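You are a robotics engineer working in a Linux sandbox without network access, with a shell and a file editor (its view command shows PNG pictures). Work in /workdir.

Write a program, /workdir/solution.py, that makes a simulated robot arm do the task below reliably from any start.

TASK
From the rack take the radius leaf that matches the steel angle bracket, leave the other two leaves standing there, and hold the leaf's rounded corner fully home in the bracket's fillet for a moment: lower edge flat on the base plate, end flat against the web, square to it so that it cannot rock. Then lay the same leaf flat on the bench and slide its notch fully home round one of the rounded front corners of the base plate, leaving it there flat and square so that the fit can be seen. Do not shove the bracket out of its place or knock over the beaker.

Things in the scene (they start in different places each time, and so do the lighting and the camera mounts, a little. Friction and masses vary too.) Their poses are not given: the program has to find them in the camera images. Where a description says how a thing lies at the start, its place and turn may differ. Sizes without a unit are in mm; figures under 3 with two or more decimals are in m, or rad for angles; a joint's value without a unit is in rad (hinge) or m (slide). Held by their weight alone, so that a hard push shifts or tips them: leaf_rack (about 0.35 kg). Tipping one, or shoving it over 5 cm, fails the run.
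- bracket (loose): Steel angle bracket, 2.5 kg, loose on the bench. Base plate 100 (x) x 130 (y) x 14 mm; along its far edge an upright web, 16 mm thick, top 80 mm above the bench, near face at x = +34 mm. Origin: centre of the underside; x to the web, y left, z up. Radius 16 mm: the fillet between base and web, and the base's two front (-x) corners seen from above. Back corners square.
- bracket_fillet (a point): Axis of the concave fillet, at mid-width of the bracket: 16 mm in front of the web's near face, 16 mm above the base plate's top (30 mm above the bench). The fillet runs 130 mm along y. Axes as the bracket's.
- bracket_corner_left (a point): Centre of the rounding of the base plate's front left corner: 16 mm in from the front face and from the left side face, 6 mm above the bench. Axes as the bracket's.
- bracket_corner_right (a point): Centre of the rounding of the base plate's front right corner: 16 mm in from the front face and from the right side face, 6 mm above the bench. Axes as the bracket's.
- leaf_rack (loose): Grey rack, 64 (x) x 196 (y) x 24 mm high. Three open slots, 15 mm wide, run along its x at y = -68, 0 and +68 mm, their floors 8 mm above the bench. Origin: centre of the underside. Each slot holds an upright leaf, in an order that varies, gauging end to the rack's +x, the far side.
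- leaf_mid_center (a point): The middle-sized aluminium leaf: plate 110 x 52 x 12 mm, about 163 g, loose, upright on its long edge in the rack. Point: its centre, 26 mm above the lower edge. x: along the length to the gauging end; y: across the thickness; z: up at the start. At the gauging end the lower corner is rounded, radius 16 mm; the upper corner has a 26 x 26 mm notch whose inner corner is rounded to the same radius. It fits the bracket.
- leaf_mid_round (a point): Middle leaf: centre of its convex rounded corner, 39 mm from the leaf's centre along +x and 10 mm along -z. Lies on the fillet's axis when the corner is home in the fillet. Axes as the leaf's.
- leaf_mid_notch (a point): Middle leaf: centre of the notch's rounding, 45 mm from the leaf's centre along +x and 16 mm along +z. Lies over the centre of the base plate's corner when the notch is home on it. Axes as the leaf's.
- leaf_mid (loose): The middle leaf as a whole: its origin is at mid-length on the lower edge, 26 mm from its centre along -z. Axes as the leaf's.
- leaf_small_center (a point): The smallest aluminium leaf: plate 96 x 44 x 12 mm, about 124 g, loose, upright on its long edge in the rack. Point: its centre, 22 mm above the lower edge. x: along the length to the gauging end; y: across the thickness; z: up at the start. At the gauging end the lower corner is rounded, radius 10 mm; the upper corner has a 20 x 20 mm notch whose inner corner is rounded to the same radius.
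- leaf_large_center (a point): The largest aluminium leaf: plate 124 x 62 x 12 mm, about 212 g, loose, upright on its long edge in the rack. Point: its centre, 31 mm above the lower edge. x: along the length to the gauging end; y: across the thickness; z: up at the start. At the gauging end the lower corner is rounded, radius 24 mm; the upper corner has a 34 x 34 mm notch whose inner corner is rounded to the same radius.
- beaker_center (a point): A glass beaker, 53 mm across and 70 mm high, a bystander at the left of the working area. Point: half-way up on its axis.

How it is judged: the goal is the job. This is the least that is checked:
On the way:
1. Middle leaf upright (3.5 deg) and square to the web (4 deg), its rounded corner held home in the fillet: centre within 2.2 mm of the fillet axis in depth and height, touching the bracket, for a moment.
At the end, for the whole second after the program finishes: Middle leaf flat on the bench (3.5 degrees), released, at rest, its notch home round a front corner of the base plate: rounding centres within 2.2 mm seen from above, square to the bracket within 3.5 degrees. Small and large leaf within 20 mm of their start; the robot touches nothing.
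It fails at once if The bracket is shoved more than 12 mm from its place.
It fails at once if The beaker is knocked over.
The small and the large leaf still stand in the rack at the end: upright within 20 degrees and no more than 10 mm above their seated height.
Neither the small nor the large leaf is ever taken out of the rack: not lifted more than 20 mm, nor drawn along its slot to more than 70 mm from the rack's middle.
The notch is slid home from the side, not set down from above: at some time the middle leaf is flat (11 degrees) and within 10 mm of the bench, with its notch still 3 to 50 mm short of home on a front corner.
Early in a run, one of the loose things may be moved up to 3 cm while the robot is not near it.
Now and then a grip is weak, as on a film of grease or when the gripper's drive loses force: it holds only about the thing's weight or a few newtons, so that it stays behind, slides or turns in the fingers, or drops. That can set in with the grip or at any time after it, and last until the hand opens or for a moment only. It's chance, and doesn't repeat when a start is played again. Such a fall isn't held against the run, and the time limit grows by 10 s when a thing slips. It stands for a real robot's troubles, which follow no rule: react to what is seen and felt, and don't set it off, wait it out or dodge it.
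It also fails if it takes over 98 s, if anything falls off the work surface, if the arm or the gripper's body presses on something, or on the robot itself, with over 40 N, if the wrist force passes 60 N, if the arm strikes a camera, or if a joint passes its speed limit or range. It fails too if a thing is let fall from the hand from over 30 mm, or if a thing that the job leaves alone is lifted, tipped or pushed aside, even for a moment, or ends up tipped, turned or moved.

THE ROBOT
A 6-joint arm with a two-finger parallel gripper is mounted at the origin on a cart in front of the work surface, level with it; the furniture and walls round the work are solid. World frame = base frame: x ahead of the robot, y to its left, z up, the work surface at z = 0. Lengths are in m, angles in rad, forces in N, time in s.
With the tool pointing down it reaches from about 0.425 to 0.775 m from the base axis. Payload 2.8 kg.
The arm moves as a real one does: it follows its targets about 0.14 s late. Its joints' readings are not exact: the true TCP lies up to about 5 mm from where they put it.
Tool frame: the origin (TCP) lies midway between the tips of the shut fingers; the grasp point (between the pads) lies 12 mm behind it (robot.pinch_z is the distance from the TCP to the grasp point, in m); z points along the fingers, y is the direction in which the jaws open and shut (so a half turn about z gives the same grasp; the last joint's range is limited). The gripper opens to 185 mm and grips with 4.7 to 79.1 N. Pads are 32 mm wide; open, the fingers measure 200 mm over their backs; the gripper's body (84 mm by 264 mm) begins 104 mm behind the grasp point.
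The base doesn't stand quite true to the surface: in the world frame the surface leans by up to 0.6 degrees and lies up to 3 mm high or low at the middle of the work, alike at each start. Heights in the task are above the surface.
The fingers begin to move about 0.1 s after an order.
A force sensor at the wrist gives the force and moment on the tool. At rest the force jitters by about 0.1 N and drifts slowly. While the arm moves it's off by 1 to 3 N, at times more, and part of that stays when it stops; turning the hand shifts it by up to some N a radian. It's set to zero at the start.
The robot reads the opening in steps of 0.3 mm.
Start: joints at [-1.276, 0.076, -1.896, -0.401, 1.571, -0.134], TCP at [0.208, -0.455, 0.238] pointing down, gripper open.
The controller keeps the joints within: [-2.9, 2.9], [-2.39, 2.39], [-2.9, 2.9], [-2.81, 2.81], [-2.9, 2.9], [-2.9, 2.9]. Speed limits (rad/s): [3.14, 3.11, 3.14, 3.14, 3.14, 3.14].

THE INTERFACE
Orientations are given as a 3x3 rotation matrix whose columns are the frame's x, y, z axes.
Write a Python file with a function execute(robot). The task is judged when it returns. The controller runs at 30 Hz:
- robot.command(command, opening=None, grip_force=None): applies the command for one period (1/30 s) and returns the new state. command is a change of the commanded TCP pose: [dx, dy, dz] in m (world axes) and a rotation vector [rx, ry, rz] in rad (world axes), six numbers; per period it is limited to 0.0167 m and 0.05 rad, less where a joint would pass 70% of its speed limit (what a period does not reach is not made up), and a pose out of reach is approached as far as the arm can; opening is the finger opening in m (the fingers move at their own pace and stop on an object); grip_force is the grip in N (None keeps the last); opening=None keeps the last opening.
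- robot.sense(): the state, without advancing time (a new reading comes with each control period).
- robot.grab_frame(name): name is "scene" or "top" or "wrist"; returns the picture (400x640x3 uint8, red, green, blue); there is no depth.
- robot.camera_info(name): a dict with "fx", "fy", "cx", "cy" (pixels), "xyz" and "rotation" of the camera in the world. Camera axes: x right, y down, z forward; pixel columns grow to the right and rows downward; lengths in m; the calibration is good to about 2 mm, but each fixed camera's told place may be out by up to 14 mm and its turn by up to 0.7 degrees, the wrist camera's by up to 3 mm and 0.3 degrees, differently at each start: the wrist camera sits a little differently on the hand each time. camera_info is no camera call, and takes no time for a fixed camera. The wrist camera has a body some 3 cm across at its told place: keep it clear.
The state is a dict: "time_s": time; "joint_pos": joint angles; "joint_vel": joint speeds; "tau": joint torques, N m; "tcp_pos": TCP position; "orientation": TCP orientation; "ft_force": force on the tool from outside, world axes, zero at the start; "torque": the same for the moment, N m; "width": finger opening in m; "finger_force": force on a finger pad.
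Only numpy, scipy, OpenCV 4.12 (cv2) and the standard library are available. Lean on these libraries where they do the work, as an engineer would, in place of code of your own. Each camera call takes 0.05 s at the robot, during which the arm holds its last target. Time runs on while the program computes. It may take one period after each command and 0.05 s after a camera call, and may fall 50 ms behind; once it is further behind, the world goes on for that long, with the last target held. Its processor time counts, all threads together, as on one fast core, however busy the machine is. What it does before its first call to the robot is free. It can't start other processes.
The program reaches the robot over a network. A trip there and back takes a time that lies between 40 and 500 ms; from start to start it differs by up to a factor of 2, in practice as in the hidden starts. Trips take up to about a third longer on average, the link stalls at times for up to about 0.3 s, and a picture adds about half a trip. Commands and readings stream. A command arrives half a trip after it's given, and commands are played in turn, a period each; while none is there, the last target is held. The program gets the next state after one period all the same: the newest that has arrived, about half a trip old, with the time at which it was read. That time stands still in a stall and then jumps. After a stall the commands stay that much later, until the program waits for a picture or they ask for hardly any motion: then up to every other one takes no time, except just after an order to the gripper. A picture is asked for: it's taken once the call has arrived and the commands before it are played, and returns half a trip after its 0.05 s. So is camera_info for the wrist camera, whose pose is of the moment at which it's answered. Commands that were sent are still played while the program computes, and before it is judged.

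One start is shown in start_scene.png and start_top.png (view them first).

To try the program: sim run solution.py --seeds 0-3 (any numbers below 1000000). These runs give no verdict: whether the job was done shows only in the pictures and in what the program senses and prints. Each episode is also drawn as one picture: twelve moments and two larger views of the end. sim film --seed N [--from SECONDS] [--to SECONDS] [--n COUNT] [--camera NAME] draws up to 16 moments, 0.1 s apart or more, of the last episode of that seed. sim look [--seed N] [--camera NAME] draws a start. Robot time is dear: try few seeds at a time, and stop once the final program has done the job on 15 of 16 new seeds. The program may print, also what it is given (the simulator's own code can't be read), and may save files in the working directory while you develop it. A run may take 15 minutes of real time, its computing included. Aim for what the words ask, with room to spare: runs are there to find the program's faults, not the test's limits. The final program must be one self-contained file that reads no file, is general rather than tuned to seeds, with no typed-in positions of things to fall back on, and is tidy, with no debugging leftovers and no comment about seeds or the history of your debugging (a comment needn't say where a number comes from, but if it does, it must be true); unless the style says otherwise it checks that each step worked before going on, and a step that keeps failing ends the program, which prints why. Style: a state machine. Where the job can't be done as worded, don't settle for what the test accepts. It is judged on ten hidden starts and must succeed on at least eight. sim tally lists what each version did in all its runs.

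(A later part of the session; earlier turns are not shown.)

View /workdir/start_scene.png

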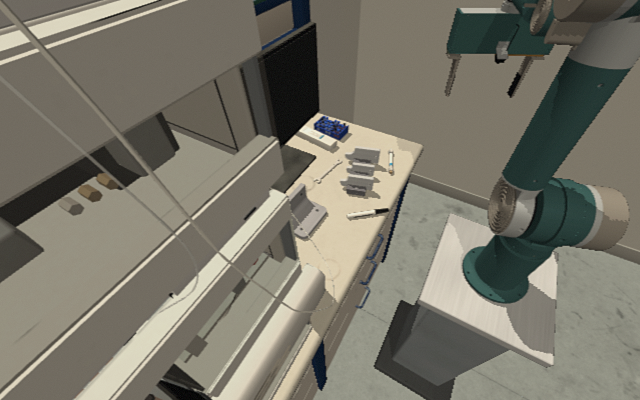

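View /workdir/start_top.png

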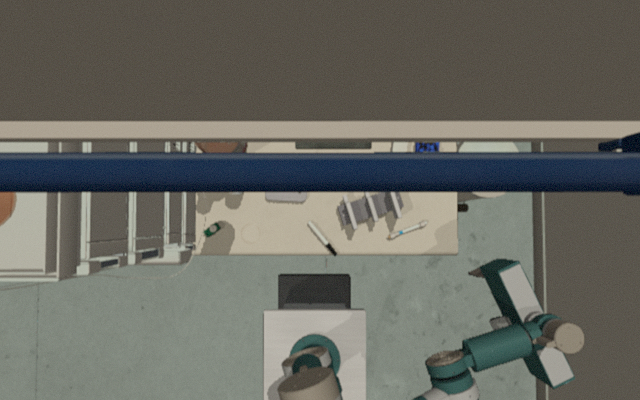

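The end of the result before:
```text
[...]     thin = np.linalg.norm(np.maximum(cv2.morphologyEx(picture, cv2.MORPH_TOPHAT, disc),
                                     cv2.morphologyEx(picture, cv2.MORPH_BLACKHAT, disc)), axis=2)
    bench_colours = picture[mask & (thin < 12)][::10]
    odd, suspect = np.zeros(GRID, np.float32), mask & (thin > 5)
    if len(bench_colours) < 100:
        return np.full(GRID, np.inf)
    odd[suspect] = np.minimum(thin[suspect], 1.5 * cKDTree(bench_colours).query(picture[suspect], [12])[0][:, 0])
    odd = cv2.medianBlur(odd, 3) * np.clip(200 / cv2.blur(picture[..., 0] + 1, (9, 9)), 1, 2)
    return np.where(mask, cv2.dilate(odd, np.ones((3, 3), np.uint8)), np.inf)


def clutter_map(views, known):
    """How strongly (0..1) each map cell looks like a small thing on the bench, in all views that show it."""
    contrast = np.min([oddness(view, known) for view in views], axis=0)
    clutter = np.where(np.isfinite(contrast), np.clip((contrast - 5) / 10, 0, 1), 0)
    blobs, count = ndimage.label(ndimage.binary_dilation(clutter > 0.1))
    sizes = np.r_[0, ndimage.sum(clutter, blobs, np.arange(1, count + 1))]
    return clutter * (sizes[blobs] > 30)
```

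```bash
cd /workdir && cat steps.py hook.py; python3 steps.py 381314 33 38 4; sim film --seed 12 --from 33.5 --to 37.3 --n 12
```

```text
import sys,pickle,numpy as np
np.set_printoptions(precision=2,suppress=True,linewidth=170)
L=pickle.load(open(f'd/run_{sys.argv[1]}.pkl','rb'))
for T,s in L['steps'][::int(sys.argv[4])]:
    if float(sys.argv[2])<s['time_s']<float(sys.argv[3]): print('%.2f'%s['time_s'],T[:3,3]*1e3,s['tcp_pos']*1e3,s['ft_force'],s['torque']*10,round(s['width']*1e3,1),round(s['finger_force'],1))


import pickle as _pk
_LOG = {'views': [], 'steps': [], 'says': []}
_look = Job.look
def _l(self):
    v = _look(self); _LOG['views'].append(dict(rgb=_LOG.pop('rgb'), tool=v.tool, mount=self.mount, lens=self.lens, t=self.arm.state['time_s'], width=self.arm.state['width'], in_hand=self.in_hand, bracket=self.bracket, leaf=self.leaf)); return v
Job.look = _l
_pic = Arm.picture
def _p(self):
    _LOG['rgb'] = _pic(self); return _LOG['rgb']
Arm.picture = _p
_st = Arm.step
def _s(self, change=np.zeros(6)):
    try: _st(self, change)
    finally: _LOG['steps'].append((self.target, self.state))
Arm.step = _s
_init = Job.__init__
def _i(self, robot):
    _LOG['job'] = self; _init(self, robot)
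Job.__init__ = _i
_ex = execute
def execute(robot):
    np.set_printoptions(precision=2, suppress=True, linewidth=150)
    tag = int(abs(robot.camera_info('top')['xyz'][0]) * 1e6); print('tag', tag)
    try: _ex(robot)
    finally:
        j = _LOG.pop('job'); _LOG.update(clutter=j.clutter, bracket=j.bracket, rack=j.rack)
        _pk.dump(_LOG, open(f'd/run_{tag}.pkl', 'wb'))
33.08 [446.86 -33.07  54.21] [446.81 -33.06   5.2 ] [ 1.66 -1.72  8.26] [-1.89 -1.01  0.78] 109.4 30.0
33.20 [446.96 -33.12  65.75] [444.37 -32.6    6.21] [ 0.82 -0.92 -2.7 ] [  0.89 -10.39  -0.58] 109.4 30.0
33.33 [447.24 -33.27  65.75] [441.51 -32.1   19.42] [ 0.49 -0.17 -3.21] [ 0.6  -9.94 -0.57] 109.4 30.0
33.45 [447.7  -33.51  65.75] [443.63 -32.47  39.82] [ 0.35 -0.97 -1.08] [ 0.76 -9.37 -0.51] 109.4 30.0
33.60 [448.3  -33.83  65.75] [446.02 -32.88  59.16] [ 0.47 -0.43 -1.05] [ 0.59 -8.77 -0.52] 109.4 30.0
33.73 [449.04 -34.22  65.75] [447.7  -33.17  64.96] [ 0.87 -0.57 -0.61] [ 0.54 -8.87 -0.38] 109.4 30.0
33.88 [449.9  -34.68  65.75] [447.47 -33.53  65.27] [ 1.02 -1.36 -1.77] [ 0.88 -8.59 -0.46] 109.4 30.0
34.02 [450.86 -35.19  65.75] [447.92 -34.63  65.25] [ 0.52 -1.11 -1.72] [ 1.05 -8.16 -0.5 ] 109.4 30.0
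34.12 [451.91 -35.74  65.75] [448.49 -35.46  65.31] [ 1.26 -0.24 -1.64] [ 0.95 -7.44 -0.39] 109.4 30.0
34.27 [453.02 -36.33  65.75] [449.49 -36.1   65.33] [ 0.74 -0.9  -0.77] [ 1.52 -6.45 -0.42] 109.4 30.0
34.42 [454.19 -36.94  65.75] [450.67 -36.72  65.35] [-0.34 -0.99 -1.55] [ 2.05 -5.23 -0.36] 109.4 30.0
34.52 [455.39 -37.58  65.75] [451.6  -37.18  65.35] [ 0.05 -0.81 -1.41] [ 2.51 -4.02 -0.24] 109.4 30.0
34.63 [456.61 -38.23  65.75] [452.58 -37.67  65.35] [ 0.72 -0.83 -1.3 ] [ 3.11 -3.3  -0.25] 109.4 30.0
34.80 [457.84 -38.87  65.75] [455.35 -38.59  67.94] [ 1.25 -1.6  -0.81] [ 4.08 -1.37 -0.26] 109.4 30.0
34.95 [459.04 -39.51  65.75] [456.79 -39.27  68.03] [-0.01 -0.96 -1.04] [ 5.08  0.29 -0.28] 109.4 30.0
35.08 [460.22 -40.13  65.75] [457.98 -39.87  67.89] [-0.01 -1.45 -1.73] [ 6.    1.49 -0.17] 109.4 30.0
35.22 [461.35 -40.73  65.75] [459.11 -40.46  67.72] [-0.22 -0.58 -1.7 ] [ 7.02  2.74 -0.16] 109.4 30.0
35.35 [462.42 -41.29  65.75] [460.11 -41.05  67.41] [-0.59 -1.16 -1.44] [ 8.08  3.86 -0.04] 109.4 30.0
35.47 [463.4  -41.81  65.75] [460.89 -41.55  67.03] [-0.03 -0.43 -1.16] [ 8.98  4.67 -0.07] 109.4 30.0
35.60 [464.29 -42.28  65.75] [461.78 -42.1   66.57] [ 0.37 -0.55 -1.58] [ 9.97  5.63 -0.06] 109.4 30.0
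35.73 [465.06 -42.69  65.75] [460.79 -42.82  65.52] [-0.56 -1.24 -1.81] [10.96  6.62 -0.37] 109.4 30.0
35.88 [465.7  -43.03  65.75] [461.21 -43.46  65.18] [ 0.31 -0.03 -1.77] [11.84  6.78 -0.03] 109.4 30.0
35.98 [466.19 -43.29  65.75] [462.09 -43.78  65.24] [-0.32  0.06 -2.16] [12.39  7.13  0.08] 109.4 30.0
36.13 [466.52 -43.46  65.75] [463.27 -44.23  65.35] [ 0.1  -0.26 -2.1 ] [13.12  7.54  0.07] 109.4 30.0
36.27 [466.66 -43.54  62.95] [464.12 -44.53  65.45] [ 0.2   0.04 -1.66] [13.73  7.67  0.12] 109.4 30.0
36.33 [466.67 -43.54  48.3 ] [464.48 -44.66  65.49] [-0.03  0.32 -2.27] [13.76  7.9   0.19] 109.4 30.0
36.33 [466.67 -43.54  38.82] [464.48 -44.66  65.49] [-0.03  0.32 -2.27] [13.76  7.9   0.19] 109.4 30.0
36.68 [466.67 -43.54  34.08] [466.24 -43.66  65.64] [ 0.21 -0.32 -2.01] [14.85  8.16  0.03] 109.4 30.0
36.82 [466.67 -43.54  24.75] [466.47 -43.41  65.55] [ 0.22 -0.18 -0.41] [13.61  7.62 -0.05] 109.4 30.0
36.95 [466.67 -43.54  18.18] [466.87 -43.11  56.61] [-0.18 -0.28 -1.24] [14.21  7.73  0.27] 109.4 30.0
37.03 [466.67 -43.54  17.82] [466.59 -43.    46.73] [ 23.25  -5.3  -12.66] [24.78 -3.85 26.47] 109.4 30.0
picture: /workdir/pics/part_3_12.png
```

View /workdir/pics/part_3_12.png

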